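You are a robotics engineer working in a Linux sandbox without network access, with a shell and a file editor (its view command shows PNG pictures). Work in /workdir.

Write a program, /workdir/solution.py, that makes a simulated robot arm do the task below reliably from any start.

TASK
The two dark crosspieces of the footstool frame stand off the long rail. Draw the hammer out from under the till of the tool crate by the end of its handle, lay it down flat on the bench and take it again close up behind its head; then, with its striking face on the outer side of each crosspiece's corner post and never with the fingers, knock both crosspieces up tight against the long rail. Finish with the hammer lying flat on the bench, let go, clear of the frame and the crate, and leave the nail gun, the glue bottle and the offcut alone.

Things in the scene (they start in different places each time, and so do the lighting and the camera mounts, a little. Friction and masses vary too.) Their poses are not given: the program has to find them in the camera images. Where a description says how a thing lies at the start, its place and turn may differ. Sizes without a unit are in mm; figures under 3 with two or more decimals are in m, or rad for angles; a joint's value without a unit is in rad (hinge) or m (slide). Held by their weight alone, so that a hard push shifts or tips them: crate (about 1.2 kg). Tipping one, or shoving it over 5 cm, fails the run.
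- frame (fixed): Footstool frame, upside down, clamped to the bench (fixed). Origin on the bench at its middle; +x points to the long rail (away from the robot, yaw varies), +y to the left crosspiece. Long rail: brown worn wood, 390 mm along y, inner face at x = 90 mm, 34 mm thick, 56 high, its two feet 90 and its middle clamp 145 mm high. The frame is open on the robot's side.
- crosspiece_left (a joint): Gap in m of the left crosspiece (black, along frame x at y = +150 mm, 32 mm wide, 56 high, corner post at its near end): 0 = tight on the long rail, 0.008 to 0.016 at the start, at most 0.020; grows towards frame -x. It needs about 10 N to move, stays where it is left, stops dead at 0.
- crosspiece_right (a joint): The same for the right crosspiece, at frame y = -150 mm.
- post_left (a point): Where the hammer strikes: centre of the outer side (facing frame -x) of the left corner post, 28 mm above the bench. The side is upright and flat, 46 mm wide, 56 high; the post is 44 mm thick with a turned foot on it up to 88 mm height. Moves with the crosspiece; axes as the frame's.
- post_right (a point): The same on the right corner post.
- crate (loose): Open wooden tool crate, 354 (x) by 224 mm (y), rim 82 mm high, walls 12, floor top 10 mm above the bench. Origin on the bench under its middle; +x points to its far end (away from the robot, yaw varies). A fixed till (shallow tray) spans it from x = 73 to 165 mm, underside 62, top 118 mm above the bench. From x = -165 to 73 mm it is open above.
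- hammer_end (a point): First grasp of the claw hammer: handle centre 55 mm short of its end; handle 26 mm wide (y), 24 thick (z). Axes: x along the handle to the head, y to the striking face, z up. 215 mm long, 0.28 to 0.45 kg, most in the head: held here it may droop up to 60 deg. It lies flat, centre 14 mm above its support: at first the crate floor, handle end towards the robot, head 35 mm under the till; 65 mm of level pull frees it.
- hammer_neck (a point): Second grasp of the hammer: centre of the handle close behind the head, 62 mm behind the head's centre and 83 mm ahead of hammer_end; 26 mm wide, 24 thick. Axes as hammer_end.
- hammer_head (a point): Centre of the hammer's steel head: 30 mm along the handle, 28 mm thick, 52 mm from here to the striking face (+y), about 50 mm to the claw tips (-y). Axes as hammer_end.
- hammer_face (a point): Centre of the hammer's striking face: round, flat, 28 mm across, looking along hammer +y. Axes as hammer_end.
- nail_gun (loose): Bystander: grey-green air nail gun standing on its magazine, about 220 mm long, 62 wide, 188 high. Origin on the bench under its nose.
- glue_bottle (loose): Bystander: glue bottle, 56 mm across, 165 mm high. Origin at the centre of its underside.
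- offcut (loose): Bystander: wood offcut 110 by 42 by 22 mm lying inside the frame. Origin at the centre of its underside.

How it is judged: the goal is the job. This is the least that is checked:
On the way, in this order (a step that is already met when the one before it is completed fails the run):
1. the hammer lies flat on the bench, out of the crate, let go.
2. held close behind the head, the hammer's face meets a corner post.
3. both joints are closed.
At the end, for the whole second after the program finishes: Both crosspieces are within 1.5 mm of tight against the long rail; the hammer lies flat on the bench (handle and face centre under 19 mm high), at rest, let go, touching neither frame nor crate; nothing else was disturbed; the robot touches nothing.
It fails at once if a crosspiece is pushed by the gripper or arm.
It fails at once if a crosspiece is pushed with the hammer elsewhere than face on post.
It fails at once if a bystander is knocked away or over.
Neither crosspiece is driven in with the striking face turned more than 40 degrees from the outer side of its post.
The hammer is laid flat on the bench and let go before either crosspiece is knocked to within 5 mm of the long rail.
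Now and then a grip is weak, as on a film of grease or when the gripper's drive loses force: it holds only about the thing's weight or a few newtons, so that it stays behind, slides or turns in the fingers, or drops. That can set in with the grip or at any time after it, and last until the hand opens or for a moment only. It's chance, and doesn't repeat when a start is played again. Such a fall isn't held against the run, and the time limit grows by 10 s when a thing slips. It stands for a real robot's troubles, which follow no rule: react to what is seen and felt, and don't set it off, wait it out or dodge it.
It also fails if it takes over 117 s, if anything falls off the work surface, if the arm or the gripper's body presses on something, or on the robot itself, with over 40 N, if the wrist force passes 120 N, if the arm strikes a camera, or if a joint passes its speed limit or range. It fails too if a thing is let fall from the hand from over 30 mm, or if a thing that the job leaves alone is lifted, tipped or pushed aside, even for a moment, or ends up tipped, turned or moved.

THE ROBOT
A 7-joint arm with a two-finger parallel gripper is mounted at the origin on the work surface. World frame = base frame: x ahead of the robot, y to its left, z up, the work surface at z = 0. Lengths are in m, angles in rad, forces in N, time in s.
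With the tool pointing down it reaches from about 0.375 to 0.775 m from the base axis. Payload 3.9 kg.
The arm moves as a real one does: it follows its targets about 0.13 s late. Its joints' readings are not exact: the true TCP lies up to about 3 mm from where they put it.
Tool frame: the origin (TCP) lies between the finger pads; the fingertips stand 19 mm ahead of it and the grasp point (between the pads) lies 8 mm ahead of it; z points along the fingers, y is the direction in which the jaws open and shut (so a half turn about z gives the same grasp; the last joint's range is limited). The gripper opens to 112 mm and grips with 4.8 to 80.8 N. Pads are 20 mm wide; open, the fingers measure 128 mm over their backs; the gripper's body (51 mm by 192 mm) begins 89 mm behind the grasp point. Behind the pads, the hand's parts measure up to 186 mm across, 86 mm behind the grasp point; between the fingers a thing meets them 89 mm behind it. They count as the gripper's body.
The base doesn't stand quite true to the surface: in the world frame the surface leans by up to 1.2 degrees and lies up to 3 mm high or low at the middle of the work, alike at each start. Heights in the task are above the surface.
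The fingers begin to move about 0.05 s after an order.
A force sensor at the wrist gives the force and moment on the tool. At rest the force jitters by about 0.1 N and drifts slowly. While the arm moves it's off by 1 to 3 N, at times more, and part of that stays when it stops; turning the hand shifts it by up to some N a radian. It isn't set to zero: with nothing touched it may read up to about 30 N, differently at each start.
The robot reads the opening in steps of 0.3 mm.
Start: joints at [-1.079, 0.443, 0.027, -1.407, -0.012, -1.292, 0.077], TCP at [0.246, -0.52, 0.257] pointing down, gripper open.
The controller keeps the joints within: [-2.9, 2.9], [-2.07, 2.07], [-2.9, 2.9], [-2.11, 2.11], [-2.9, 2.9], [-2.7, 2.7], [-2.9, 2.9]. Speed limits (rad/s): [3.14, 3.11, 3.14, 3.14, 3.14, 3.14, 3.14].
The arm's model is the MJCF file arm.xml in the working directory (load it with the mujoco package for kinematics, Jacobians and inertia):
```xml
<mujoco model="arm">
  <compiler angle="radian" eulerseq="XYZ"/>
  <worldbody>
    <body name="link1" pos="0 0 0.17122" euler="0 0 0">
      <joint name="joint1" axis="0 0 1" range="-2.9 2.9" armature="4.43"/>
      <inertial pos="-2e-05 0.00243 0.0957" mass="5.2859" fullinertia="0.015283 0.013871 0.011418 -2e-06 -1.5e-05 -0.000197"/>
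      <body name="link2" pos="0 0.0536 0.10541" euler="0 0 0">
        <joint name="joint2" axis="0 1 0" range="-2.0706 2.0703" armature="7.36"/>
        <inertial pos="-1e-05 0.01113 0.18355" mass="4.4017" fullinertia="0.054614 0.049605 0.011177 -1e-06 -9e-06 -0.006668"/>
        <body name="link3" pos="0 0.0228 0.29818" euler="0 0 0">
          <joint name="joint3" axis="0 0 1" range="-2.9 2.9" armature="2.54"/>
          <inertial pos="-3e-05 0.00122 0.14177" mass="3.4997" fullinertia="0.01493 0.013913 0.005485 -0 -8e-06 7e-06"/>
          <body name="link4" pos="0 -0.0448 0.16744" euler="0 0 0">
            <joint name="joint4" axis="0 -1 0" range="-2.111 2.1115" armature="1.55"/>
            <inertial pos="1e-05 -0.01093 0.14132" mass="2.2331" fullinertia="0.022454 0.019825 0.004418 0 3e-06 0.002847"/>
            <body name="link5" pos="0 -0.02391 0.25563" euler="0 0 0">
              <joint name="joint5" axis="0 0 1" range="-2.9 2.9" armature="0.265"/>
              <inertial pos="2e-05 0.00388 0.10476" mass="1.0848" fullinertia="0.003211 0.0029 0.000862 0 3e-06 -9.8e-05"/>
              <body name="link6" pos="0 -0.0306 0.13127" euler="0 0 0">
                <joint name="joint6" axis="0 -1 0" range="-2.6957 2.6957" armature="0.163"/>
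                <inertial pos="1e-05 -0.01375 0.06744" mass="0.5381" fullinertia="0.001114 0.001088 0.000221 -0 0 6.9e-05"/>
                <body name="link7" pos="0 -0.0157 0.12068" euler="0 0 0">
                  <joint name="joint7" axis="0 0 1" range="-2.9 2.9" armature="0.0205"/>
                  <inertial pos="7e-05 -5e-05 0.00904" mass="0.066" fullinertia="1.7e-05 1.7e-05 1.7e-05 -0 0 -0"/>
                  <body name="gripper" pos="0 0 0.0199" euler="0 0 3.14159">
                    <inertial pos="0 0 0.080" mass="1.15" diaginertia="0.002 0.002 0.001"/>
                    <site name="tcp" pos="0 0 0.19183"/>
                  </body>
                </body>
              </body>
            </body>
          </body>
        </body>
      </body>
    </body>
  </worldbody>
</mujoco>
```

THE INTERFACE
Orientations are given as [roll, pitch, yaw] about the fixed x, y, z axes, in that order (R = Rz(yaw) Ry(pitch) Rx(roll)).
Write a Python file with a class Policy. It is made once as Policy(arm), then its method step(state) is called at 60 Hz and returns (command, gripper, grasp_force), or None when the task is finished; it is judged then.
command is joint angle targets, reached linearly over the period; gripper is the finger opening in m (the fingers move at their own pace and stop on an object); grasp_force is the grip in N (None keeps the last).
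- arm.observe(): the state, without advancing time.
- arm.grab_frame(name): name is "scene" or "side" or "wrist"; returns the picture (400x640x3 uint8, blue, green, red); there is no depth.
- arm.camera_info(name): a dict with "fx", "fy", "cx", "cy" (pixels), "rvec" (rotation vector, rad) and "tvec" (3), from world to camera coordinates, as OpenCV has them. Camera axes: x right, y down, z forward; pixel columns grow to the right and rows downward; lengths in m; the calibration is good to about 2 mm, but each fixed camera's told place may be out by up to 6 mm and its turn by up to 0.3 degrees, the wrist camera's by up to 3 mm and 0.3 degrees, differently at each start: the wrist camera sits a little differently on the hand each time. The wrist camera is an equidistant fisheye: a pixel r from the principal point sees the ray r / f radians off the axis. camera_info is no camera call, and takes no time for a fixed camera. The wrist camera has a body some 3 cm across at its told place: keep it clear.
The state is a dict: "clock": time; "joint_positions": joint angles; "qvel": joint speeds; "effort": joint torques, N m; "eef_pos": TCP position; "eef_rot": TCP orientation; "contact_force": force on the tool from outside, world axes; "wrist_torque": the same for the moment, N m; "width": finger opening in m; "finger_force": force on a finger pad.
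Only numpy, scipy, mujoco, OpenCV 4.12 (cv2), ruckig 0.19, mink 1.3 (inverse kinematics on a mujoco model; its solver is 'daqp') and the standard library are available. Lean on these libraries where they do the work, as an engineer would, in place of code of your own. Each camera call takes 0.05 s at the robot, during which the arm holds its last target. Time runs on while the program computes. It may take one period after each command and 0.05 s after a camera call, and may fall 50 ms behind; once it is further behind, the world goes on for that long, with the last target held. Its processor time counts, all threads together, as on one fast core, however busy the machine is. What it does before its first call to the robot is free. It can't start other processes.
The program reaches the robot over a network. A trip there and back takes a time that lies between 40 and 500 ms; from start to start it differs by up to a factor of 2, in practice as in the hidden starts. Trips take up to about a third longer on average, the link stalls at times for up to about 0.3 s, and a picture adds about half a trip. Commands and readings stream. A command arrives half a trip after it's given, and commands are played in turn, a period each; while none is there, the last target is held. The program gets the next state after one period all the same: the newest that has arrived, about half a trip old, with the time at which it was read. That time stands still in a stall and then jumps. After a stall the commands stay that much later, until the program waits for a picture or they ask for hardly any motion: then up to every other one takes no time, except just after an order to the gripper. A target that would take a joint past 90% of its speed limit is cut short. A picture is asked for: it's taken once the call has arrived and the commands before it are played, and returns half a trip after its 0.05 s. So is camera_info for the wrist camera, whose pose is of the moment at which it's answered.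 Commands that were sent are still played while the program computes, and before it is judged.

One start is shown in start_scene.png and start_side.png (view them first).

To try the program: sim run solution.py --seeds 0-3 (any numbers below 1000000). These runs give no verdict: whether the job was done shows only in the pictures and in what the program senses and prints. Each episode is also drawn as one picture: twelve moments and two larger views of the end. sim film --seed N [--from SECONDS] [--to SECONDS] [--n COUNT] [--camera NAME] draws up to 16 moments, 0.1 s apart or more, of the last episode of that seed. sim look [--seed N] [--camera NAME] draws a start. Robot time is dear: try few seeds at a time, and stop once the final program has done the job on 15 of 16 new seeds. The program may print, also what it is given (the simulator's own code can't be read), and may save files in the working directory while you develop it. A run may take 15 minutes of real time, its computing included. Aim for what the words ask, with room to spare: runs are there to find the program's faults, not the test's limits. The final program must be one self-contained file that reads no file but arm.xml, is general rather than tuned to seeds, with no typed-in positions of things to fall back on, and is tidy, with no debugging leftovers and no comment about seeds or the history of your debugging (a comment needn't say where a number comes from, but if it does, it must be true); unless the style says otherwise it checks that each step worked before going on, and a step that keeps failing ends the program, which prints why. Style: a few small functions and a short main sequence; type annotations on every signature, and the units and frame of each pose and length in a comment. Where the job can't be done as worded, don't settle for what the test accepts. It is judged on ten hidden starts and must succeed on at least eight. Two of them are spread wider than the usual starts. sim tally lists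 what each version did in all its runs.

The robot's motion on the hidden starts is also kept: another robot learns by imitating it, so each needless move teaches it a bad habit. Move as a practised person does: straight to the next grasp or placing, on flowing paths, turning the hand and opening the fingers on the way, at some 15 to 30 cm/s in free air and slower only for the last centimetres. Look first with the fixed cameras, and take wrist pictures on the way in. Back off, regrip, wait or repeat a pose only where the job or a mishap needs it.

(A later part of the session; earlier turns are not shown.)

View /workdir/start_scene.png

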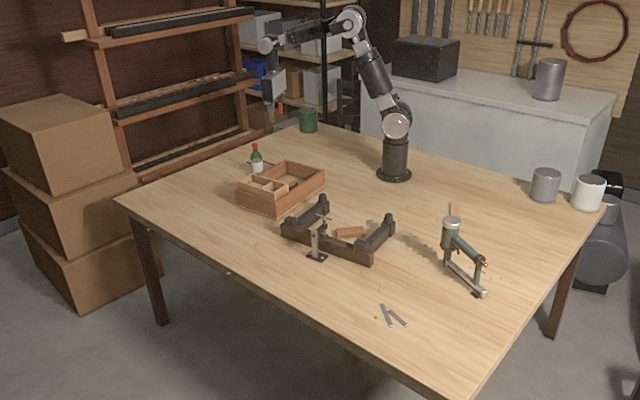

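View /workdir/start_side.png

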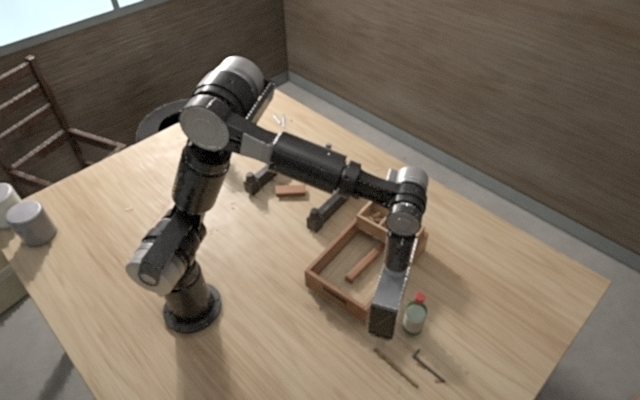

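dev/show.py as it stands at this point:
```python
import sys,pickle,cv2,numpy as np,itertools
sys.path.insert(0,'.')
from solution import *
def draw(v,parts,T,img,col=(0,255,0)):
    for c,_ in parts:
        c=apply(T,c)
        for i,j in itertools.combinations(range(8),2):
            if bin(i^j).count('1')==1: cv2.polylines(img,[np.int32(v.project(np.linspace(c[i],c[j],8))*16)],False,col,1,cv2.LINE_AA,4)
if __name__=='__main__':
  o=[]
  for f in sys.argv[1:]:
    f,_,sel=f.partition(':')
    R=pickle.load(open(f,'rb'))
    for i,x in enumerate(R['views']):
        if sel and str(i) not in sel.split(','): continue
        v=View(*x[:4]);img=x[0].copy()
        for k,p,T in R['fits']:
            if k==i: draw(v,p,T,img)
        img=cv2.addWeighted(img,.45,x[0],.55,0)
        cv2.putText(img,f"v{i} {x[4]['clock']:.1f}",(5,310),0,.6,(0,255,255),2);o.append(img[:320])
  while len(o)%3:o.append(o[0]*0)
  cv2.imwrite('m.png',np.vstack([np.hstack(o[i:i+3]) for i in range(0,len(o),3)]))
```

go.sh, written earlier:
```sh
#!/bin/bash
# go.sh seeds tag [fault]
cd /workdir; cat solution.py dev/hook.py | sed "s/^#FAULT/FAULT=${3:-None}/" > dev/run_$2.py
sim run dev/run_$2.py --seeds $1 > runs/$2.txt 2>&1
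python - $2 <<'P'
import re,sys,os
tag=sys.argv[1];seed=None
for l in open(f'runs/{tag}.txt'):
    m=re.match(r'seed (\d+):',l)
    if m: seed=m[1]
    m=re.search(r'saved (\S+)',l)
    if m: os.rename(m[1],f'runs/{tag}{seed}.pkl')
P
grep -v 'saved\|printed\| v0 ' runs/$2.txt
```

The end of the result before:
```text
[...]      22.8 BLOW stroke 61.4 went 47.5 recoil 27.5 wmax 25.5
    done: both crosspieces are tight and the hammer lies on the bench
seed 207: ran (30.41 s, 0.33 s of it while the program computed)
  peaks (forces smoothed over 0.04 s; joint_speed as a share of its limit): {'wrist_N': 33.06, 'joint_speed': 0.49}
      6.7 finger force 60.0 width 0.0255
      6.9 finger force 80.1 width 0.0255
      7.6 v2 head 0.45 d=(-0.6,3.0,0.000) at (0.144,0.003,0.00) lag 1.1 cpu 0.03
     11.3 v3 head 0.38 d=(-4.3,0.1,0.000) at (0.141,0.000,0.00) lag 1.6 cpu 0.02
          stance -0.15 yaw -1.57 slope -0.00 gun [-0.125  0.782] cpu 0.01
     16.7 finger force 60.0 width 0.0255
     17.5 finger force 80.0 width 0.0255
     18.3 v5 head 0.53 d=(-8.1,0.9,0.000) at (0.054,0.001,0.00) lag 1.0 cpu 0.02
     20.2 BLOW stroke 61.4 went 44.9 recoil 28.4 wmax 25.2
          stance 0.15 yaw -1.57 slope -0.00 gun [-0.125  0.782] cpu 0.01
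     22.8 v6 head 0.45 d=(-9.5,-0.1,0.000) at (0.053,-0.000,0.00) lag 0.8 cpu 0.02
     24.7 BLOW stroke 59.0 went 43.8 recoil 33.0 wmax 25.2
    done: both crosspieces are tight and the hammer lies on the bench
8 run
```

```bash
cd /workdir && md5sum solution.py && cat solution.py
```

```bash
cd /workdir && cat runs/h.txt | head -150; cat dev/go.sh; cat dev/show.py; python dev/show.py runs/h207.pkl:0
```

```text
35d4170187f4fb24c1f7962827a857a8  solution.py
"""Draw the hammer out of the crate, take it again behind its head and knock both crosspieces tight.

Units are m, rad, N and s unless a comment says mm. A Pose is a 4x4 matrix, in the bench frame unless
a comment says otherwise: that is the world frame, levelled so that the bench top is z = 0.
Hand frame: origin at the grasp point, x towards the wrist camera, z up along the fingers.
Hammer frame: origin at the centre of the head, x along the handle to the head, y to the face.
"""
from __future__ import annotations

import copy
import itertools
from collections import deque
from collections.abc import Generator, Iterable
from dataclasses import dataclass
from typing import Any

import cv2
import mink
import mujoco
import numpy as np
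from scipy.spatial.transform import Rotation

Array = np.ndarray
Pose = np.ndarray
Colour = tuple[float, float, float]  # how red, how grey and how dark, 0 to 1, next to the bench
Shape = list[tuple[Array, Colour]]  # boxes: 8 corners (m, the thing's own frame) and a colour
Command = tuple[Array, float, float]  # joint targets (rad), finger opening (m), grip (N)
type Steps[T] = Generator[Command, None, T]


class Mishap(Exception):
    """A step went wrong and can be tried again."""


class GiveUp(Exception):
    """The job cannot go on."""


# ---------------------------------------------------------------- geometry

def pose(x: float = 0, y: float = 0, z: float = 0, yaw: float = 0, pitch: float = 0, roll: float = 0) -> Pose:
    """Pose from a position (m) and fixed-axis angles (rad), in the parent's frame."""
    matrix = np.eye(4)
    matrix[:3, :3] = Rotation.from_euler("xyz", (roll, pitch, yaw)).as_matrix()
    matrix[:3, 3] = x, y, z
    return matrix


def apply(matrix: Pose, points: Array) -> Array:
    """Points (m) from the pose's own frame into its parent's."""
    return points @ matrix[:3, :3].T + matrix[:3, 3]


def heading(matrix: Pose) -> float:
    return float(np.arctan2(matrix[1, 0], matrix[0, 0]))


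def slope(matrix: Pose) -> float:
    """Angle (rad) by which the pose's x axis points down."""
    return float(-np.arcsin(np.clip(matrix[2, 0], -1, 1)))


def side_up(hammer: Pose) -> float:
    """+1 for a hammer lying as it does at the start, -1 for one turned over."""
    return float(np.sign(hammer[2, 2]))


def moved(matrix: Pose, shift: Iterable[float] = (0, 0, 0), turn: float = 0) -> Pose:
    """The pose turned (rad) about the vertical through its origin and shifted (m, bench axes)."""
    result = pose(yaw=turn) @ matrix
    result[:3, 3] = matrix[:3, 3] + shift
    return result


def at_height(matrix: Pose, z: float) -> Pose:
    return moved(matrix, (0, 0, z - matrix[2, 3]))


def coordinates(hand: Pose) -> Array:
    """x, y, z (m), yaw, pitch (rad) of a hand pose, with the yaw kept in the last joint's range."""
    bearing = np.arctan2(hand[1, 3], hand[0, 3])
    twist = (heading(hand) - bearing + np.pi) % (2 * np.pi) - np.pi
    return np.array([*hand[:3, 3], bearing + np.clip(twist, -2.7, 2.7), slope(hand)])


def shape(*boxes: tuple[float, float, float, float, float, float, Colour]) -> Shape:
    """Shape from boxes given as x, y and z ranges (mm, the thing's own frame) and a colour."""
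    return [(np.array(list(itertools.product(b[0:2], b[2:4], b[4:6]))) / 1000, b[6]) for b in boxes]


def corners(parts: Shape) -> Array:
    return np.array([box for box, _ in parts])


def crosspiece(y: float) -> Shape:
    """A crosspiece at y (mm, footstool frame), standing 12 mm off the rail."""
    return shape((-85, 78, y - 16, y + 16, 0, 56, (0, 0, .7)), (-129, -85, y - 22, y + 22, 0, 56, (0, 0, .4)),
                 (-85, 78, y - 16, y + 16, 56, 56, GREY), (-129, -85, y - 22, y + 22, 56, 56, BLACK),
                 (-121, -93, y - 14, y + 14, 56, 80, (0, .3, 1)), (-118, -96, y - 11, y + 11, 88, 88, GREY))


def fingers(width: float) -> Shape:
    """The two fingers (hand frame) at an opening (m)."""
    half = 500 * width
    return shape((-12, 12, half, half + 10, -11, 20, DARK), (-12, 12, -half - 10, -half, -11, 20, DARK),
                 (-14, 14, half, half + 22, 20, 86, DARK), (-14, 14, -half - 22, -half, 20, 86, DARK))


WOOD, STEEL, DARK, GREY, BLACK = (1, 0, 0), (0, 1, 0), (0, 0, 1), (0, .75, .75), (0, .5, 1)
FRAME = shape((90, 124, -195, 195, 0, 56, DARK), (90, 124, -168, -132, 56, 90, BLACK),
              (90, 124, 132, 168, 56, 90, BLACK)) + crosspiece(150) + crosspiece(-150)
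CRATE = shape((-177, 177, -112, -100, 0, 82, WOOD), (-177, -165, -100, 100, 10, 82, WOOD),
              (165, 177, -100, 100, 10, 82, WOOD), (-177, 177, 100, 112, 10, 82, WOOD),
              (73, 165, -100, 100, 82, 118, (.3, 0, 0)))
TILL = shape((73, 177, -112, 112, 62, 118, WOOD))
HAMMER = shape((-200, -53, -12, 12, -11, 11, WOOD), (-53, -15, -10, 10, -8, 8, WOOD),
               (-15, 15, -14, 14, -14, 14, STEEL), (-10, 10, 14, 30, -4, 4, STEEL), (-14, 14, 30, 52, -6, 6, STEEL),
               (-5, 7, -34, -14, -8, 8, STEEL), (-12, 1, -43, -34, -8, 8, STEEL), (-18, -8, -52, -43, -8, 8, STEEL))
HEAD = HAMMER[2:]
NAIL_GUN = shape((-22, 22, -22, 22, 80, 170, GREY), (-22, 22, -22, 22, 178, 188, STEEL), (-9, 9, -9, 9, 0, 80, DARK),
                 (22, 160, -10, 10, 116, 142, GREY), (10, 190, -9, 9, 10, 38, GREY), (145, 160, -5, 5, 38, 116, GREY))
HAND_BODY = shape((-26, 26, -96, 96, 86, 200, DARK), (26, 95, -20, 20, 160, 200, DARK))  # gripper and camera

BENCH = pose(z=.0055, pitch=.0060, roll=.0075)  # in the world frame; measured by touching the bench
TCP = pose(z=.008, roll=np.pi)  # in the hand frame

END, NECK = .145, .062  # m from the head's centre back to the two grasps
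FACE = .052  # m from the head's centre to the striking face
LYING = .014  # m from a support up to the axis of the hammer lying on it
ABOVE_AXIS = .002  # m from the handle's axis up to the grasp point, to keep the fingertips off the support
UPRIGHT = 1.55  # rad, slope of the hammer standing on its head
FLOOR = .010  # m, height of the crate's floor
OPEN_ABOVE = (-.165, .073)  # m, crate x: the stretch that is open above
POST_X, POST_Y, POST_Z = -.129, .150, .028  # m, footstool frame: outer side of the left post in FRAME
GAP = .012  # m that the crosspieces in FRAME stand off the rail
STAND_OFF = .032  # m between the face and the post before a blow
LOOK_Z, CARRY_Z = .19, .26  # m, hand heights; a hammer hanging from CARRY_Z still clears the crate's rim
ROOM = .035  # m kept free of the things that are not to be touched
OPEN, HANDLE = .056, .0255  # m, finger openings
FIRM, LIGHT = 80., 12.  # N of grip
SEATED = 20.  # N of recoil: about twice what a crosspiece takes to slide
FAST, SLOW = .28, .08  # m/s
RATE = 60  # Hz


@dataclass
class Scene:
    """Poses (bench frame) of the things around the hammer."""
    crate: Pose
    frame: Pose
    nail_gun: Pose

    def in_crate(self, hammer: Pose) -> bool:
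        head = (np.linalg.inv(self.crate) @ hammer)[:2, 3]  # m, crate frame
        return bool(np.all(np.abs(head) < (.177, .112)))

    def support(self, hammer: Pose) -> float:
        """Height (m) of what is under the hammer's head."""
        return FLOOR if self.in_crate(hammer) else 0.

    def clearance(self, bodies: list[tuple[Shape, Pose]], with_frame: bool = True) -> float:
        """Least distance (m) from the bodies to the crate, the nail gun and, if asked, the frame."""
        points = np.vstack([apply(where, surface(parts)) for parts, where in bodies])
        things = [(CRATE, self.crate), (NAIL_GUN, self.nail_gun)] + [(FRAME, self.frame)] * with_frame
        least = np.inf
        for parts, where in things:
            local, boxes = apply(np.linalg.inv(where), points)[:, None], corners(parts)
            outside = local - np.clip(local, boxes[:, 0], boxes[:, 7])
            least = min(least, np.sqrt((outside ** 2).sum(axis=2).min()))
        return float(least)


def surface(parts: Shape) -> Array:
    """Points (m, the shape's frame) at most 40 mm apart, all over a shape."""
    grids = [np.meshgrid(*(np.linspace(a, b, 2 + int((b - a) / .04)) for a, b in zip(box[0], box[7])))
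             for box, _ in parts]
    return np.vstack([np.reshape(grid, (3, -1)).T for grid in grids])


# ---------------------------------------------------------------- vision

class View:
    """A picture, sorted into red, grey and dark, with the camera that took it."""

    def __init__(self, image: Array, lens: dict[str, Any], camera: Pose, fisheye: bool) -> None:
        self.lens, self.camera, self.fisheye = lens, camera, fisheye
        blue, green, red = cv2.split(cv2.log(cv2.GaussianBlur(image, (3, 3), 0).astype(np.float32) + 8))
        bench = np.s_[20:220:4, 80:560:4] if fisheye else np.s_[170:320:4, 200:520:4]  # pixels, mostly bench
        cues = ((red - green, 30, .033, .06), (blue - red, 50, .06, .13), (-red, 50, .45, .35))
        layers = [np.clip((log_ratio - np.percentile(log_ratio[bench], bench_percentile) - onset) / span, 0, 1)
                  for log_ratio, bench_percentile, onset, span in cues]
        self.layers = cv2.merge(layers + [np.ones_like(red)])  # the last layer is 0 where the view is blocked
        if fisheye:
            self.layers[275:] = 0  # the gripper's body

    def project(self, points: Array) -> Array:
        """Pixels of points (m, bench frame)."""
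        x, y, z = np.moveaxis(apply(np.linalg.inv(self.camera), points), -1, 0)
        radius = np.hypot(x, y) + 1e-9
        scale = np.arctan2(radius, z) / radius if self.fisheye else 1 / z
        return np.stack([self.lens["cx"] + self.lens["fx"] * scale * x,
                         self.lens["cy"] + self.lens["fy"] * scale * y], axis=-1)

    def cover(self, parts: Shape, where: Pose) -> None:
        """Ignore what a shape hides."""
        for box in self.project(apply(where, corners(parts))):
            cv2.fillConvexPoly(self.layers, cv2.convexHull(np.int32(box)), (0, 0, 0, 0))


@dataclass
class Fit:
    where: Pose
    score: float  # 1 if the visible outline matches fully
    evidence: float  # the score weighted by the outline's size, to choose between poses


def camera_pose(info: dict[str, Any]) -> Pose:
    world = np.eye(4)  # in the camera's frame
    world[:3, :3], world[:3, 3] = cv2.Rodrigues(np.asarray(info["rvec"]))[0], info["tvec"]
    return np.linalg.inv(world @ BENCH)


def match(view: View, parts: Shape, guess: Pose, reach: float, cell: float) -> Fit:
    """Slide a shape's outline up to reach (m) over a level plane, in steps of cell (m)."""
    boxes = apply(guess, corners(parts))
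    plane = pose(*guess[:2, 3], boxes[..., 2].mean(), heading(guess))
    boxes, eye = apply(np.linalg.inv(plane), boxes), apply(np.linalg.inv(plane), view.camera[:3, 3])
    cast = (eye[:2] + (boxes[..., :2] - eye[:2]) * eye[2] / (eye[2] - boxes[..., 2:])) / cell  # cells, on the plane
    blur = max(2., 8 * np.linalg.norm(eye) / view.lens["fx"] / cell)  # cells: the width of the outline
    low = np.floor(cast.min(axis=(0, 1)) - 2.5 * blur)
    size = np.ceil(cast.max(axis=(0, 1)) + 2.5 * blur - low).astype(int)
    sketch = np.zeros((3 * size[1], 3 * size[0], 3), np.float32)
    for box, (_, colour) in zip(cast, parts):
        cv2.fillConvexPoly(sketch, cv2.convexHull(np.int32(np.round(3 * (box - low) + 1))), colour)
    sketch = cv2.resize(sketch, size, interpolation=cv2.INTER_AREA)
    outline = sketch - cv2.GaussianBlur(sketch, (0, 0), blur)
    ideal = (outline * sketch).sum(axis=2)

    margin = int(np.ceil(reach / cell))
    x, y = np.meshgrid(*((np.arange(-margin, n + margin) + start) * cell for n, start in zip(size, low)))
    pixels = view.project(apply(plane, np.dstack([x, y, 0 * x]))).astype(np.float32)
    plan = cv2.remap(view.layers, pixels, None, cv2.INTER_LINEAR)
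    visible = .85 * cv2.matchTemplate(plan[..., 3].copy(), ideal, cv2.TM_CCORR) + .15 * ideal.sum()
    evidence = cv2.matchTemplate(plan[..., :3].copy(), outline, cv2.TM_CCORR) / np.sqrt(visible)
    _, best, _, (column, row) = cv2.minMaxLoc(evidence)
    shift = plane[:3, :2] @ (column - margin, row - margin) * cell
    return Fit(moved(guess, shift), best / np.sqrt(visible[row, column]), best * cell)


def locate(view: View, parts: Shape, guess: Pose, reach: float, turn: float, cell: float) -> Fit:
    """Best fit within reach (m) and turn (rad) of a guess, refined from cells of cell (m) to a third of that."""
    step = min(cell / .08, turn)
    for _ in range(4):
        count = int(np.ceil(turn / step)) if turn else 0
        fits = [match(view, parts, moved(guess, turn=k * step), reach, cell) for k in range(-count, count + 1)]
        best = max(fits, key=lambda fit: fit.evidence)
        guess, reach, turn, step, cell = best.where, 2 * cell, step / 2, step / 2, cell / 1.45
    return best


def require(fit: Fit, least: float, name: str) -> Pose:
    if fit.score < least:
        raise GiveUp(f"cannot see the {name} (match {fit.score:.2f})")
    return fit.where


# ---------------------------------------------------------------- motion

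class Robot:
    """The arm, driven in hand poses. Methods that take time are generators of commands."""

    def __init__(self, arm: Any) -> None:
        model = mujoco.MjModel.from_xml_path("arm.xml")
        self.reach = mink.FrameTask("tcp", "site", 1., .5, lm_damping=.1)
        self.elbow_up = mink.PostureTask(model, np.array([0, 0, .007, 0, .007, 0, 0]))
        self.elbow_up.set_target(np.zeros(7))
        self.limits = [mink.ConfigurationLimit(model, min_distance_from_limits=.04),
                       mink.VelocityLimit(model, {f"joint{i}": 2.3 for i in range(1, 8)})]
        self.arm, self.state = arm, arm.observe()
        self.joints = mink.Configuration(model, self.state["joint_positions"])
        self.lens = arm.camera_info("wrist")
        self.mount = np.linalg.inv(self.hand()) @ camera_pose(self.lens)  # wrist camera in the hand frame
        self.target = coordinates(self.hand())  # m and rad, bench frame
        self.opening, self.force = OPEN, FIRM
        self.held: Pose | None = None  # the hammer in the hand frame, while it is gripped
        self.grasps = 0
        self.empty_moment = 0.  # N m, sag_moment just before the last grasp
        self.last_seen = np.eye(4)  # where the hammer was last seen or felt

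    def hand(self) -> Pose:
        """The hand as the joints' readings put it."""
        roll, pitch, yaw = self.state["eef_rot"]
        return np.linalg.inv(BENCH) @ pose(*self.state["eef_pos"], yaw, pitch, roll) @ np.linalg.inv(TCP)

    def aim(self) -> Pose:
        """The hand as last commanded."""
        return pose(*self.target)

    def command(self) -> Command:
        self.reach.set_target(mink.SE3.from_matrix(BENCH @ self.aim() @ TCP))
        speeds = mink.solve_ik(self.joints, [self.reach, self.elbow_up], 1 / RATE, "daqp", 1e-4, limits=self.limits)
        self.joints.integrate_inplace(speeds, 1 / RATE)
        return self.joints.q, self.opening, self.force

    def pause(self, seconds: float) -> Steps[None]:
< truncated lines 307-435 >
... .12, .24, .36, -.18), (0, .2, .4, .6, .8)  # rad
    angles = sorted(itertools.product(swings, lifts), key=lambda pair: 2 * abs(pair[0]) + pair[1])
    return roomiest(itertools.starmap(option, angles), ROOM, .012, "swing the hammer")


def pull_needed(scene: Scene, hammer: Pose) -> Array:
    """The level shift (m, bench axes) that brings a hammer in the crate clear of the till."""
    xs = apply(np.linalg.inv(scene.crate) @ hammer, corners(HAMMER))[..., 0]  # m, crate frame
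    to_middle = (xs.min() + xs.max() - sum(OPEN_ABOVE)) / 2 + .002  # m, leaving a little more room at the till
    return -max(0., min(to_middle, xs.max() - OPEN_ABOVE[1] + .015)) * scene.crate[:3, 0]


def lies_ready(scene: Scene, hammer: Pose) -> bool:
    """Whether the hammer lies flat and free before the frame, its face towards the rail."""
    local = np.linalg.inv(scene.frame) @ hammer  # footstool frame
    placed = -.35 < local[0, 3] < POST_X - FACE - .02 and abs(local[1, 3]) < .25 and local[0, 1] > .96
    room = scene.clearance([(HAMMER, hammer), (HAND_BODY, grasp_pose(hammer, NECK))])
    return placed and abs(slope(hammer)) < .1 and not scene.in_crate(hammer) and room > .01


# ---------------------------------------------------------------- the steps of the job

def survey(robot: Robot) -> Scene:
    """Search the arm's working area for the crate and the frame, and beside the frame for the nail gun."""
    lens = robot.arm.camera_info("scene")
    view = View(robot.arm.grab_frame("scene"), lens, camera_pose(lens), fisheye=False)
    middle = pose(x=.575)  # of the arm's reach
    crate = require(locate(view, CRATE, middle, .55, .9, .012), .3, "crate")
    frame = require(locate(view, FRAME, middle, .4, .9, .012), .12, "frame")
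    nail_gun = require(locate(view, NAIL_GUN, frame @ pose(y=.42), .27, np.pi, .012), .1, "nail gun")
    return Scene(crate, frame, nail_gun)


def look_into_crate(robot: Robot, scene: Scene) -> Steps[Pose]:
    """Go over the crate, correct its pose and return the hammer's."""
    yield from robot.move((scene.crate @ pose(x=-.085, z=LOOK_Z), FAST))
    view = yield from robot.look()
    crate = require(locate(view, CRATE, scene.crate, .04, .05, .006), .2, "crate")
    error = (crate - scene.crate)[:3, 3]  # m: the fixed camera's, much the same for all three things
    scene.crate, scene.frame, scene.nail_gun = crate, moved(scene.frame, error), moved(scene.nail_gun, error)
    view.cover(TILL, scene.crate)
    under_till = scene.crate @ pose(x=OPEN_ABOVE[1] + .035, z=FLOOR + LYING)
    return require(locate(view, HAMMER, under_till, .055, .35, .004), .25, "hammer")


def slid(robot: Robot, view: View) -> float:
    """How far (m, along hand x) the head is seen from where the grasp put it; infinite if it is not near there."""
    from_hand = copy.copy(view)
    from_hand.camera = robot.mount
    fit = locate(from_hand, HEAD, robot.held, .03, 0, .003)
    return float((fit.where - robot.held)[0, 3]) if fit.score > .27 else np.inf


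def take(robot: Robot, hammer: Pose, back: float) -> Steps[None]:
    """Come down on the handle, back (m) behind the head's centre, and grip it."""
    robot.last_seen, grasp = hammer, grasp_pose(hammer, back)
    over = min(.08, robot.aim()[2, 3] - grasp[2, 3] - .01)  # m: from here on straight down
    yield from robot.move((moved(grasp, (0, 0, over)), FAST), (moved(grasp, (0, 0, .015)), .2), (grasp, SLOW))
    yield from robot.grasp(hammer, back)


def lay_down(robot: Robot, place: Pose, back: float) -> Steps[None]:
    """Lay the hammer, held level and back (m) behind its head, at place and let go."""
    down = moved(grasp_pose(place, back), (0, 0, .001))
    for command in robot.move((moved(down, (0, 0, .015)), .2), (down, SLOW), most=80.):
        if robot.aim()[2, 3] < down[2, 3] + .003:
            robot.force = LIGHT  # lets the hammer settle flat in the fingers
        yield command
    yield from robot.pause(.1)
    yield from robot.release()


def swing_down(robot: Robot, place: Pose, back: float) -> Steps[None]:
    """Lay a sagging hammer at place: tilt it off the vertical, set its head down and lower the handle about it.
    The fingertips stop above a lying handle, in case it has fallen out under them."""
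    legs = []
    for angle, tilt in ((1.4, .55), (1.2, .55), (1., .55), (.8, .45), (.6, .3), (.4, .15)):
        hand = grasp_pose(place @ pose(pitch=side_up(place) * angle), back)
        legs.append((moved(hand, (0, 0, .01)) @ pose(pitch=-tilt * back / END), .15))
    yield from robot.move(*legs, (moved(grasp_pose(place, back), (0, 0, .022)), SLOW), most=80.)
    yield from robot.pause(.1)
    yield from robot.release()


def draw_from_till(robot: Robot, scene: Scene, hammer: Pose) -> Steps[None]:
    """Raise the hammer off the crate's floor, pull it level from under the till and check that it came."""
    pull = pull_needed(scene, hammer)
    if np.linalg.norm(pull) < .002:
        return
    raised = moved(robot.aim(), (0, 0, .015))
    yield from robot.move((raised, .06), (moved(raised, pull), .15), ramp=.3)
    view = yield from robot.look()
    drags = robot.sag_moment() - robot.empty_moment < .15  # the head still rests on the floor
    slack = drags and robot.grasps == 1  # a hammer that sags in a second grip too is carried sagging
    if not robot.grip_is_firm() or (abs(slope(hammer)) < .1 and (slack or slid(robot, view) > .010)):
        yield from robot.move((moved(robot.aim(), (0, 0, -.013)), SLOW))
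        raise Mishap("the grip did not hold in the pull")


def bring_to_bench(robot: Robot, scene: Scene, hammer: Pose) -> Steps[Pose]:
    """Take the hammer by the end of its handle, lay it before the frame and return where."""
    grasps = ((pose(x=back), scene.clearance([(fingers(OPEN) + HAND_BODY, grasp_pose(hammer, back))]))
              for back in (END, END - .03, END + .025, NECK + .025, NECK))
    back = roomiest(grasps, .008, .001, "grasp the hammer")[0, 3]
    yield from take(robot, hammer, back)
    if scene.in_crate(hammer):
        yield from draw_from_till(robot, scene, hammer)
    place = resting_place(scene, scene.frame @ pose(x=POST_X, y=-.03 * side_up(hammer)), side_up(hammer), back)
    top, over = at_height(robot.aim(), CARRY_Z), at_height(grasp_pose(place, back), LOOK_Z)
    past_crate = at_height(pose(*(.3 * coordinates(top) + .7 * coordinates(over))), CARRY_Z)
    yield from robot.move((top, .25), (past_crate, FAST), (over, FAST))

    view = yield from robot.look()
    level = abs(slope(hammer)) < .1 and robot.grip_is_firm() and abs(slid(robot, view)) < .015
    view.cover(HAMMER, robot.hand() @ robot.held)
    frame = require(locate(view, FRAME, scene.frame, .035, .04, .006), .2, "frame")
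    correction = frame @ np.linalg.inv(scene.frame)
    scene.frame, scene.nail_gun, place = frame, correction @ scene.nail_gun, correction @ place
    yield from (lay_down if level else swing_down)(robot, place, back)
    return place


def blow(robot: Robot, stance: Pose, stroke: Array) -> Steps[float]:
    """Strike from a hand pose through a stroke (m, bench axes) and come back; return the recoil (N)."""
    def swing() -> Steps[None]:
        yield from robot.move((moved(stance, stroke), .18), ramp=.15, most=90.)
        yield from robot.pause(.15)
        yield from robot.move((stance, .18), ramp=.2, most=90.)
        for _ in range(2 * RATE):  # the readings come late
            if reached and (robot.hand() - stance)[:3, 3] @ along < STAND_OFF / 2:
                break
            yield robot.command()

    along = stroke / np.linalg.norm(stroke)
    unloaded, recoil, reached = robot.state["contact_force"], {}, False
    for command in swing():
        recoil[robot.state["clock"]] = (unloaded - robot.state["contact_force"]) @ along
        reached |= (robot.hand() - stance)[:3, 3] @ along > STAND_OFF / 2
        yield command
    return float(np.median(sorted(recoil.values())[-5:]))


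def knock_tight(robot: Robot, scene: Scene, y: float) -> Steps[None]:
    """Strike the post at y (m, footstool frame), deeper each time, until it is felt to stop dead."""
    along, across = scene.frame[:3, :2].T
    hammer = striking_stance(scene, robot.aim(), robot.held, y)
    stance = hammer @ np.linalg.inv(robot.held)
    lifted = at_height(robot.aim(), max(robot.aim()[2, 3], POST_Z))
    yield from robot.move((lifted, SLOW), (stance, .25))

    view = yield from robot.look()
    slip = slid(robot, view)
    if abs(slip) > .015 or not robot.grip_is_firm():
        raise Mishap("the hammer has shifted in the fingers")
    expected = scene.frame @ pose(y=y)
    post = require(locate(view, crosspiece(0), expected, .025, 0, .003), .12, "post")
    miss = ((post - expected)[:3, 3] - slip * stance[:3, 0]) @ across  # m from the face to the post's middle
    if abs(miss) > .007:
        stance = moved(stance, miss * across)
        yield from robot.move((stance, SLOW), ramp=.25)
    tight = STAND_OFF + GAP + np.clip((post - expected)[:3, 3] @ along, -.005, .005)  # m ahead of the face
    for give in (.019, .026, .033):  # m aimed past the tight position, to be taken up by the arm
        recoil = yield from blow(robot, stance, (tight + give) * along)
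        if not robot.grip_is_firm():
            raise Mishap("the grip gave way under a blow")
        if recoil > SEATED:
            return
    raise Mishap("the crosspiece was not felt to stop")


def knock_posts(robot: Robot, scene: Scene, hammer: Pose, posts: list[float]) -> Steps[Pose]:
    """Take the hammer behind its head, knock the open posts (y in m, footstool frame), lay it down; return where."""
    yield from take(robot, hammer, NECK)
    try:
        for y in sorted(posts, key=lambda y: y * side_up(hammer)):
            yield from knock_tight(robot, scene, y)
            posts.remove(y)
    except Mishap as mishap:
        if robot.held is None:
            raise
        print(f"{mishap}: laying it down for a new grip")
    near = robot.aim() @ robot.held if posts else hammer  # when done, back to where it is known to lie flat
    place = resting_place(scene, near, side_up(hammer), NECK)
    yield from lay_down(robot, place, NECK)
    return place


def check_lying(robot: Robot, place: Pose) -> Steps[Pose]:
    """Draw the open hand up over the hammer's neck and see that the hammer lies at place."""
    robot.last_seen = place
    yield from robot.move((moved(robot.aim(), (0, 0, .02)), .15), (at_height(grasp_pose(place, NECK), .07), .2))
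    view = yield from robot.look()
    fits = [locate(view, HAMMER, place @ pose(roll=roll), .06, .1, .005) for roll in (0, np.pi)]
    fit = max(fits, key=lambda fit: fit.evidence)
    if fit.score < .45:
        raise Mishap("the hammer is not where it was laid")
    return fit.where


def best_lie(view: View, scene: Scene, parts: Shape, around: Pose, reach: float, turns: Iterable[float],
             slopes: Iterable[float]) -> Fit:
    """Fit (part of) a hammer resting within reach (m) of a pose, at any of the turns from it and slopes (rad)."""
    for known, where in ((CRATE + TILL, scene.crate), (FRAME, scene.frame), (NAIL_GUN, scene.nail_gun)):
        view.cover(known, where)
    fits = []
    for turn, pitch, roll in itertools.product(turns, slopes, (0, np.pi)):
        if roll == 0 or pitch < UPRIGHT:
            lie = pose(*around[:2, 3], 0, heading(around) + turn, pitch, roll)
            lie = at_height(lie, scene.support(around) - apply(lie, corners(HAMMER))[..., 2].min())
            fits.append(match(view, parts, lie, reach, .005))
    likely = sorted(fits, key=lambda fit: fit.evidence)[-4:]
    return max((locate(view, parts, fit.where, .01, .1, .005) for fit in likely), key=lambda fit: fit.evidence)


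def search(robot: Robot, scene: Scene) -> Steps[Pose]:
    """Let go and find the hammer: where it was last, or else by its head, from high up and then from right above."""
    yield from robot.release()
    if robot.last_seen[2, 3] < .05:  # too low to have tumbled
        over = at_height(grasp_pose(robot.last_seen, END), LOOK_Z)
        yield from robot.move((at_height(robot.aim(), .13), .2), (over, FAST))
        fit = best_lie((yield from robot.look()), scene, HAMMER, robot.last_seen, .15, np.arange(-.3, .4, .1), [0])
        if fit.score > .5:
            return fit.where
    yield from robot.move((at_height(robot.aim(), CARRY_Z), FAST))
    for around in (robot.last_seen, scene.crate, ready_pose(scene, -.25, 0, 0, 1)):
        yield from robot.move((at_height(grasp_pose(around, .13), CARRY_Z), FAST))
        view = yield from robot.look()
        head = best_lie(view, scene, HEAD, robot.aim() @ pose(x=.05), .25, np.arange(0, np.pi, .26), [0, UPRIGHT])
        fit = best_lie(view, scene, HAMMER, head.where, .02, np.arange(0, 2 * np.pi, .13), [0, .5, 1., UPRIGHT])
        if fit.score < .3:
            continue
        if slope(fit.where) > UPRIGHT - .01 and fit.where[:3, 1] @ robot.last_seen[:3, 1] < 0:
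            fit.where = moved(fit.where, turn=np.pi)  # from above, a standing hammer looks much the same both ways
        yield from robot.move((at_height(grasp_pose(fit.where, .11), CARRY_Z), FAST))
        view = yield from robot.look()
        if scene.in_crate(fit.where):
            scene.crate = locate(view, CRATE, scene.crate, .03, .08, .006).where
        slopes = [-.4, -.3, -.2, 0, *np.arange(.2, 1.35, .1), UPRIGHT]
        fit = best_lie(view, scene, HAMMER, fit.where, .03, [-.1, 0, .1], slopes)
        if fit.score > .4:
            return fit.where
    raise GiveUp("the hammer is lost")


def job(robot: Robot) -> Steps[None]:
    """Bring the hammer out, knock the posts, see it lying free; after a mishap, find it and go on from there."""
    scene = survey(robot)
    hammer = yield from look_into_crate(robot, scene)
    posts, laid = [-POST_Y, POST_Y], False
    for _ in range(8):
        try:
            if hammer is None:
                hammer = yield from search(robot, scene)
            if not (laid and lies_ready(scene, hammer)):
                place = yield from bring_to_bench(robot, scene, hammer)
                laid = True
            elif posts:
                place = yield from knock_posts(robot, scene, hammer, posts)
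            else:
                print("done: both crosspieces are tight and the hammer lies on the bench")
                return
            hammer = yield from check_lying(robot, place)
        except Mishap as mishap:
            print(f"{mishap}: looking for the hammer")
            hammer = None
    raise GiveUp("too many tries have failed")


class Policy:
    def __init__(self, arm: Any) -> None:
        cv2.setNumThreads(1)
        self.robot = Robot(arm)
        self.steps = job(self.robot)

    def step(self, state: dict[str, Any]) -> Command | None:
        self.robot.state = state
        try:
            return next(self.steps, None)
        except (GiveUp, Mishap) as reason:
            print(f"stopping: {reason}")
            return None
```

```text
seed 200: ran (31.37 s, 0.48 s of it while the program computed)
  peaks (forces smoothed over 0.04 s; joint_speed as a share of its limit): {'wrist_N': 30.99, 'joint_speed': 0.51}
  printed:
      0.2 v0 crate 0.72 d=(-9.2,-252.7,0.094) at (0.566,-0.253,0.09) lag 0.0 cpu 0.25
      0.2 v0 frame 0.68 d=(91.4,124.0,-0.056) at (0.666,0.124,-0.06) lag 0.0 cpu 0.22
      0.2 v0 gun 0.51 d=(-114.5,-19.2,1.256) at (0.575,0.531,1.20) lag 0.0 cpu 0.30
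      3.9 v1 crate 0.71 d=(2.8,6.1,0.050) at (0.568,-0.246,0.14) lag 0.7 cpu 0.12
      3.9 v1 hammer 0.76 d=(-0.3,-5.3,-0.056) at (0.675,-0.236,0.09) lag 0.7 cpu 0.16
      8.0 v2 head 0.54 d=(2.9,1.4,0.000) at (0.148,0.001,0.00) lag 1.2 cpu 0.02
     12.0 v3 head 0.56 d=(3.9,1.4,0.000) at (0.149,0.001,0.00) lag 3.2 cpu 0.02
     12.0 v3 frame 0.67 d=(-3.1,-9.3,-0.000) at (0.665,0.121,-0.06) lag 3.2 cpu 0.18
     15.8 v4 hammer 0.67 d=(0.0,0.0,-0.023) at (0.440,0.059,-1.65) lag 0.1 cpu 0.11
     15.8 v4 hammer 0.60 d=(-0.7,0.0,0.023) at (0.440,0.060,-1.65) lag 0.1 cpu 0.11
          stance -0.15 yaw -1.57 slope -0.00 gun [-0.114  0.401] cpu 0.01
     19.5 v5 head 0.50 d=(-1.9,1.1,0.000) at (0.060,0.001,0.00) lag 0.3 cpu 0.02
     19.5 v5 post 0.60 d=(3.0,-0.0,-0.000) at (0.660,-0.029,-0.06) lag 0.3 cpu 0.03
     21.2 BLOW stroke 66.0 went 48.6 recoil 30.9 wmax 25.5
          stance 0.15 yaw -1.57 slope -0.00 gun [-0.114  0.401] cpu 0.01
     23.8 v6 head 0.47 d=(-0.9,0.6,0.000) at (0.061,0.001,0.00) lag 0.6 cpu 0.03
     23.8 v6 post 0.49 d=(-1.0,0.0,-0.000) at (0.672,0.271,-0.06) lag 0.6 cpu 0.04
     25.4 BLOW stroke 62.0 went 47.7 recoil 30.9 wmax 25.5
     29.1 v7 hammer 0.66 d=(-2.7,3.5,0.031) at (0.444,0.061,-1.60) lag 1.0 cpu 0.09
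     29.1 v7 hammer 0.60 d=(-2.6,-1.6,0.008) at (0.442,0.061,-1.63) lag 1.0 cpu 0.08
    done: both crosspieces are tight and the hammer lies on the bench
    saved runs/1799220243.014_4312.pkl
seed 201: ran (28.07 s, 0.4 s of it while the program computed)
  peaks (forces smoothed over 0.04 s; joint_speed as a share of its limit): {'wrist_N': 27.83, 'joint_speed': 0.47}
  printed:
      0.2 v0 crate 0.61 d=(-67.5,-288.8,0.037) at (0.508,-0.289,0.04) lag 0.0 cpu 0.25
      0.2 v0 frame 0.74 d=(136.3,142.0,0.131) at (0.711,0.142,0.13) lag 0.0 cpu 0.22
      0.2 v0 gun 0.61 d=(-117.7,-84.7,0.844) at (0.551,0.459,0.97) lag 0.0 cpu 0.32
      3.0 v1 crate 0.66 d=(-0.6,-12.9,-0.038) at (0.507,-0.302,-0.00) lag 0.8 cpu 0.16
      3.0 v1 hammer 0.56 d=(0.0,14.8,0.006) at (0.615,-0.287,0.01) lag 0.8 cpu 0.19
      6.9 v2 head 0.53 d=(1.9,2.4,0.000) at (0.147,0.002,0.00) lag 0.8 cpu 0.02
     10.6 v3 head 0.55 d=(2.9,1.6,0.000) at (0.148,0.002,0.00) lag 1.9 cpu 0.02
     10.6 v3 frame 0.60 d=(-5.7,-0.3,0.015) at (0.706,0.128,0.15) lag 1.9 cpu 0.17
     14.2 v4 hammer 0.72 d=(-0.0,0.0,-0.023) at (0.498,0.022,-1.45) lag 0.7 cpu 0.10
     14.2 v4 hammer 0.64 d=(-0.7,0.0,0.023) at (0.498,0.022,-1.45) lag 0.7 cpu 0.10
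          stance -0.15 yaw -1.57 slope -0.00 gun [-0.118  0.335] cpu 0.02
     17.4 v5 head 0.56 d=(-2.4,0.0,0.000) at (0.060,0.000,0.00) lag 1.7 cpu 0.02
     17.4 v5 post 0.43 d=(-5.6,0.0,-0.000) at (0.722,-0.021,0.15) lag 1.7 cpu 0.04
     18.8 BLOW stroke 58.0 went 43.5 recoil 26.7 wmax 25.5
          stance 0.15 yaw -1.45 slope -0.00 gun [-0.118  0.335] cpu 0.04
     21.1 v6 head 0.55 d=(-1.4,1.0,0.000) at (0.061,0.001,0.00) lag 1.1 cpu 0.02
     21.1 v6 post 0.30 d=(-27.0,1.4,-0.000) at (0.657,0.274,0.15) lag 1.1 cpu 0.03
     22.6 BLOW stroke 58.0 went 43.3 recoil 28.0 wmax 25.5
     26.1 v7 hammer 0.73 d=(-1.8,0.1,-0.023) at (0.498,0.023,-1.45) lag 1.0 cpu 0.08
     26.1 v7 hammer 0.61 d=(-1.2,-3.4,-0.031) at (0.501,0.023,-1.39) lag 1.0 cpu 0.08
    done: both crosspieces are tight and the hammer lies on the bench
    saved runs/1799220242.997_4310.pkl
seed 202: ran (30.05 s, 0.48 s of it while the program computed)
  peaks (forces smoothed over 0.04 s; joint_speed as a share of its limit): {'wrist_N': 38.01, 'joint_speed': 0.57}
  printed:
      0.3 v0 crate 0.67 d=(-68.5,-184.5,0.244) at (0.506,-0.184,0.24) lag 0.0 cpu 0.23
      0.3 v0 frame 0.67 d=(12.4,210.2,0.244) at (0.587,0.210,0.24) lag 0.0 cpu 0.21
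      0.3 v0 gun 0.55 d=(26.8,-133.5,0.881) at (0.544,0.495,1.12) lag 0.0 cpu 0.30
      3.7 v1 crate 0.76 d=(-4.2,7.2,0.006) at (0.501,-0.179,0.25) lag 0.7 cpu 0.11
      3.7 v1 hammer 0.67 d=(-0.7,13.2,0.056) at (0.601,-0.139,0.31) lag 0.7 cpu 0.14
      7.6 v2 head 0.50 d=(5.0,3.0,0.000) at (0.150,0.003,0.00) lag 0.2 cpu 0.02
     11.4 v3 head 0.51 d=(5.0,3.0,0.000) at (0.150,0.003,0.00) lag 1.3 cpu 0.03
     11.4 v3 frame 0.61 d=(6.0,-1.5,-0.020) at (0.588,0.216,0.22) lag 1.3 cpu 0.15
     15.1 v4 hammer 0.72 d=(3.2,1.7,-0.008) at (0.391,0.091,-1.35) lag 0.5 cpu 0.10
     15.1 v4 hammer 0.63 d=(3.2,-0.1,0.023) at (0.390,0.091,-1.37) lag 0.5 cpu 0.10
          stance -0.15 yaw -1.57 slope -0.00 gun [0.027 0.287] cpu 0.01
     18.5 v5 head 0.56 d=(-3.0,0.0,0.000) at (0.059,0.000,0.00) lag 0.4 cpu 0.02
     18.5 v5 post 0.65 d=(0.0,0.0,-0.000) at (0.621,0.070,0.22) lag 0.4 cpu 0.04
     20.1 BLOW stroke 63.0 went 47.3 recoil 26.0 wmax 25.5
          stance 0.15 yaw -1.57 slope -0.00 gun [0.027 0.287] cpu 0.02
     22.6 v6 head 0.53 d=(-3.0,0.0,0.000) at (0.059,0.000,0.00) lag 0.5 cpu 0.02
     22.6 v6 post 0.60 d=(0.6,1.4,-0.000) at (0.555,0.364,0.22) lag 0.5 cpu 0.03
     24.3 BLOW stroke 63.6 went 44.8 recoil 37.8 wmax 25.5
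     27.9 v7 hammer 0.71 d=(-0.0,0.0,-0.016) at (0.389,0.094,-1.36) lag 0.8 cpu 0.08
     27.9 v7 hammer 0.64 d=(-0.7,-0.0,0.016) at (0.389,0.095,-1.36) lag 0.8 cpu 0.08
    done: both crosspieces are tight and the hammer lies on the bench
    saved runs/1799220243.283_4315.pkl
seed 203: ran (31.64 s, 0.41 s of it while the program computed)
  peaks (forces smoothed over 0.04 s; joint_speed as a share of its limit): {'wrist_N': 29.93, 'joint_speed': 0.52}
  printed:
      0.2 v0 crate 0.65 d=(12.0,-240.0,0.038) at (0.587,-0.240,0.04) lag 0.0 cpu 0.22
      0.2 v0 frame 0.68 d=(163.9,103.1,-0.075) at (0.739,0.103,-0.07) lag 0.0 cpu 0.20
      0.2 v0 gun 0.60 d=(-153.2,-51.4,1.144) at (0.614,0.482,1.07) lag 0.0 cpu 0.29
      3.9 v1 crate 0.64 d=(-2.2,3.1,-0.019) at (0.585,-0.237,0.02) lag 0.6 cpu 0.14
      3.9 v1 hammer 0.61 d=(-1.2,14.2,-0.062) at (0.691,-0.221,-0.04) lag 0.6 cpu 0.16
      8.2 v2 head 0.55 d=(-1.1,1.9,0.000) at (0.144,0.002,0.00) lag 0.6 cpu 0.02
     12.1 v3 head 0.55 d=(-1.0,1.6,0.000) at (0.144,0.002,0.00) lag 1.9 cpu 0.02
     12.1 v3 frame 0.52 d=(-14.5,-5.8,0.015) at (0.722,0.101,-0.06) lag 1.9 cpu 0.16
     15.9 v4 hammer 0.74 d=(-2.3,-0.0,-0.008) at (0.497,0.042,-1.64) lag 0.6 cpu 0.08
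     15.9 v4 hammer 0.63 d=(-1.8,0.0,0.008) at (0.497,0.042,-1.64) lag 0.6 cpu 0.08
          stance -0.15 yaw -1.57 slope -0.00 gun [-0.153  0.369] cpu 0.02
     19.7 v5 head 0.64 d=(-0.9,0.0,0.000) at (0.061,0.000,0.00) lag 1.5 cpu 0.02
     19.7 v5 post 0.64 d=(-4.4,-2.6,-0.000) at (0.708,-0.051,-0.06) lag 1.5 cpu 0.03
     21.4 BLOW stroke 58.6 went 44.8 recoil 26.3 wmax 25.5
          stance 0.15 yaw -1.33 slope -0.00 gun [-0.153  0.369] cpu 0.07
     24.0 v6 head 0.64 d=(-1.9,0.0,0.000) at (0.060,0.000,0.00) lag 0.4 cpu 0.03
     24.0 v6 post 0.64 d=(-1.4,-4.6,-0.000) at (0.729,0.247,-0.06) lag 0.4 cpu 0.05
     25.6 BLOW stroke 61.6 went 46.9 recoil 29.8 wmax 25.5
     29.2 v7 hammer 0.72 d=(-0.7,-0.0,0.008) at (0.497,0.041,-1.62) lag 0.8 cpu 0.11
     29.2 v7 hammer 0.64 d=(-0.7,0.0,0.000) at (0.497,0.041,-1.63) lag 0.8 cpu 0.12
    done: both crosspieces are tight and the hammer lies on the bench
    saved runs/1799220242.910_4313.pkl
seed 204: ran (34.98 s, 0.47 s of it while the program computed)
  peaks (forces smoothed over 0.04 s; joint_speed as a share of its limit): {'wrist_N': 29.97, 'joint_speed': 0.49}
  printed:
      0.2 v0 crate 0.68 d=(-48.5,-234.5,-0.019) at (0.527,-0.234,-0.02) lag 0.0 cpu 0.26
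      0.2 v0 frame 0.69 d=(107.4,171.7,-0.037) at (0.682,0.172,-0.04) lag 0.0 cpu 0.18
      0.2 v0 gun 0.63 d=(-98.1,-96.5,0.806) at (0.596,0.499,0.77) lag 0.0 cpu 0.28
      3.7 v1 crate 0.71 d=(-8.2,-18.0,0.000) at (0.518,-0.252,-0.02) lag 0.6 cpu 0.16
      3.7 v1 hammer 0.60 d=(-0.7,6.2,-0.106) at (0.625,-0.248,-0.12) lag 0.6 cpu 0.24
      7.6 v2 head 0.55 d=(1.4,4.4,0.000) at (0.146,0.004,0.00) lag 1.0 cpu 0.02
     11.5 v3 head 0.57 d=(6.0,3.9,0.000) at (0.151,0.004,0.00) lag 2.3 cpu 0.03
     11.5 v3 frame 0.71 d=(-7.3,-0.3,0.015) at (0.667,0.154,-0.02) lag 2.3 cpu 0.18
     15.2 v4 hammer 0.74 d=(0.8,2.4,-0.008) at (0.446,0.083,-1.60) lag 0.8 cpu 0.07
     15.2 v4 hammer 0.63 d=(1.7,-2.4,0.008) at (0.446,0.082,-1.60) lag 0.8 cpu 0.07
          stance -0.15 yaw -1.57 slope -0.00 gun [-0.098  0.324] cpu 0.01
     18.7 v5 head 0.55 d=(-0.6,0.0,0.000) at (0.061,0.000,0.00) lag 0.2 cpu 0.02
     18.7 v5 post 0.74 d=(-3.0,-1.0,-0.000) at (0.660,0.003,-0.02) lag 0.2 cpu 0.04
     20.3 BLOW stroke 60.0 went 48.0 recoil 22.8 wmax 25.5
          stance 0.15 yaw -1.57 slope -0.00 gun [-0.098  0.324] cpu 0.02
     20.7 finger force 45.4 width 0.0258
     22.7 v6 head 0.42 d=(0.9,1.6,0.000) at (0.063,0.002,0.00) lag 0.8 cpu 0.02
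    the hammer has shifted in the fingers: laying it down for a new grip
     23.3 finger force 33.8 width 0.0258
     25.4 v7 hammer 0.71 d=(4.3,1.7,-0.008) at (0.451,0.330,-1.60) lag 0.4 cpu 0.11
     25.4 v7 hammer 0.63 d=(3.9,-1.4,0.008) at (0.451,0.330,-1.60) lag 0.4 cpu 0.08
          stance 0.15 yaw -1.57 slope -0.00 gun [-0.098  0.324] cpu 0.02
     28.6 v8 head 0.50 d=(-2.1,-0.4,0.000) at (0.060,-0.000,0.00) lag 0.7 cpu 0.02
     28.6 v8 post 0.70 d=(-3.0,-0.0,-0.000) at (0.667,0.304,-0.02) lag 0.7 cpu 0.04
     30.2 BLOW stroke 60.0 went 46.5 recoil 30.0 wmax 25.8
     32.8 v9 hammer 0.70 d=(0.0,-0.0,-0.008) at (0.450,0.334,-1.60) lag 0.6 cpu 0.10
     32.8 v9 hammer 0.61 d=(1.6,0.0,0.016) at (0.450,0.332,-1.61) lag 0.6 cpu 0.10
    done: both crosspieces are tight and the hammer lies on the bench
    saved runs/1799220302.851_6076.pkl
seed 205: ran (28.32 s, 0.42 s of it while the program computed)
  peaks (forces smoothed over 0.04 s; joint_speed as a share of its limit): {'wrist_N': 33.69, 'joint_speed': 0.45}
  printed:
      0.2 v0 crate 0.68 d=(-20.1,-274.9,-0.206) at (0.555,-0.275,-0.21) lag 0.0 cpu 0.23
      0.2 v0 frame 0.70 d=(123.7,147.7,0.019) at (0.699,0.148,0.02) lag 0.0 cpu 0.19
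      0.2 v0 gun 0.44 d=(-107.5,-104.7,1.519) at (0.585,0.461,1.54) lag 0.0 cpu 0.27
      3.4 v1 crate 0.75 d=(10.3,4.0,-0.006) at (0.566,-0.273,-0.21) lag 0.7 cpu 0.15
      3.4 v1 hammer 0.58 d=(-10.3,17.2,0.044) at (0.665,-0.277,-0.17) lag 0.7 cpu 0.24
      7.1 v2 head 0.50 d=(4.6,3.0,0.000) at (0.150,0.003,0.00) lag 0.7 cpu 0.02
     10.8 v3 head 0.50 d=(5.4,3.0,0.000) at (0.150,0.003,0.00) lag 2.1 cpu 0.02
     10.8 v3 frame 0.68 d=(-7.3,-5.9,-0.015) at (0.702,0.143,0.00) lag 2.1 cpu 0.16
     14.2 v4 hammer 0.70 d=(3.2,1.4,-0.023) at (0.483,0.064,-1.59) lag 0.6 cpu 0.11
     14.2 v4 hammer 0.60 d=(3.2,-1.4,0.023) at (0.483,0.064,-1.59) lag 0.6 cpu 0.10
          stance -0.15 yaw -1.57 slope -0.00 gun [-0.108  0.315] cpu 0.01
     17.5 v5 head 0.60 d=(-1.6,1.4,0.000) at (0.060,0.001,0.00) lag 1.4 cpu 0.02
     17.5 v5 post 0.74 d=(-4.0,1.9,0.000) at (0.699,-0.005,0.00) lag 1.4 cpu 0.03
     18.9 BLOW stroke 59.0 went 45.8 recoil 24.3 wmax 25.5
          stance 0.15 yaw -1.57 slope -0.00 gun [-0.108  0.315] cpu 0.01
#!/bin/bash
# go.sh seeds tag [fault]
cd /workdir; cat solution.py dev/hook.py | sed "s/^#FAULT/FAULT=${3:-None}/" > dev/run_$2.py
sim run dev/run_$2.py --seeds $1 > runs/$2.txt 2>&1
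python - $2 <<'P'
import re,sys,os
tag=sys.argv[1];seed=None
for l in open(f'runs/{tag}.txt'):
    m=re.match(r'seed (\d+):',l)
    if m: seed=m[1]
    m=re.search(r'saved (\S+)',l)
    if m: os.rename(m[1],f'runs/{tag}{seed}.pkl')
P
grep -v 'saved\|printed\| v0 ' runs/$2.txt
import sys,pickle,cv2,numpy as np,itertools
sys.path.insert(0,'.')
from solution import *
def draw(v,parts,T,img,col=(0,255,0)):
    for c,_ in parts:
        c=apply(T,c)
        for i,j in itertools.combinations(range(8),2):
            if bin(i^j).count('1')==1: cv2.polylines(img,[np.int32(v.project(np.linspace(c[i],c[j],8))*16)],False,col,1,cv2.LINE_AA,4)
if __name__=='__main__':
  o=[]
  for f in sys.argv[1:]:
    f,_,sel=f.partition(':')
    R=pickle.load(open(f,'rb'))
    for i,x in enumerate(R['views']):
        if sel and str(i) not in sel.split(','): continue
        v=View(*x[:4]);img=x[0].copy()
        for k,p,T in R['fits']:
            if k==i: draw(v,p,T,img)
        img=cv2.addWeighted(img,.45,x[0],.55,0)
        cv2.putText(img,f"v{i} {x[4]['clock']:.1f}",(5,310),0,.6,(0,255,255),2);o.append(img[:320])
  while len(o)%3:o.append(o[0]*0)
  cv2.imwrite('m.png',np.vstack([np.hstack(o[i:i+3]) for i in range(0,len(o),3)]))
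```

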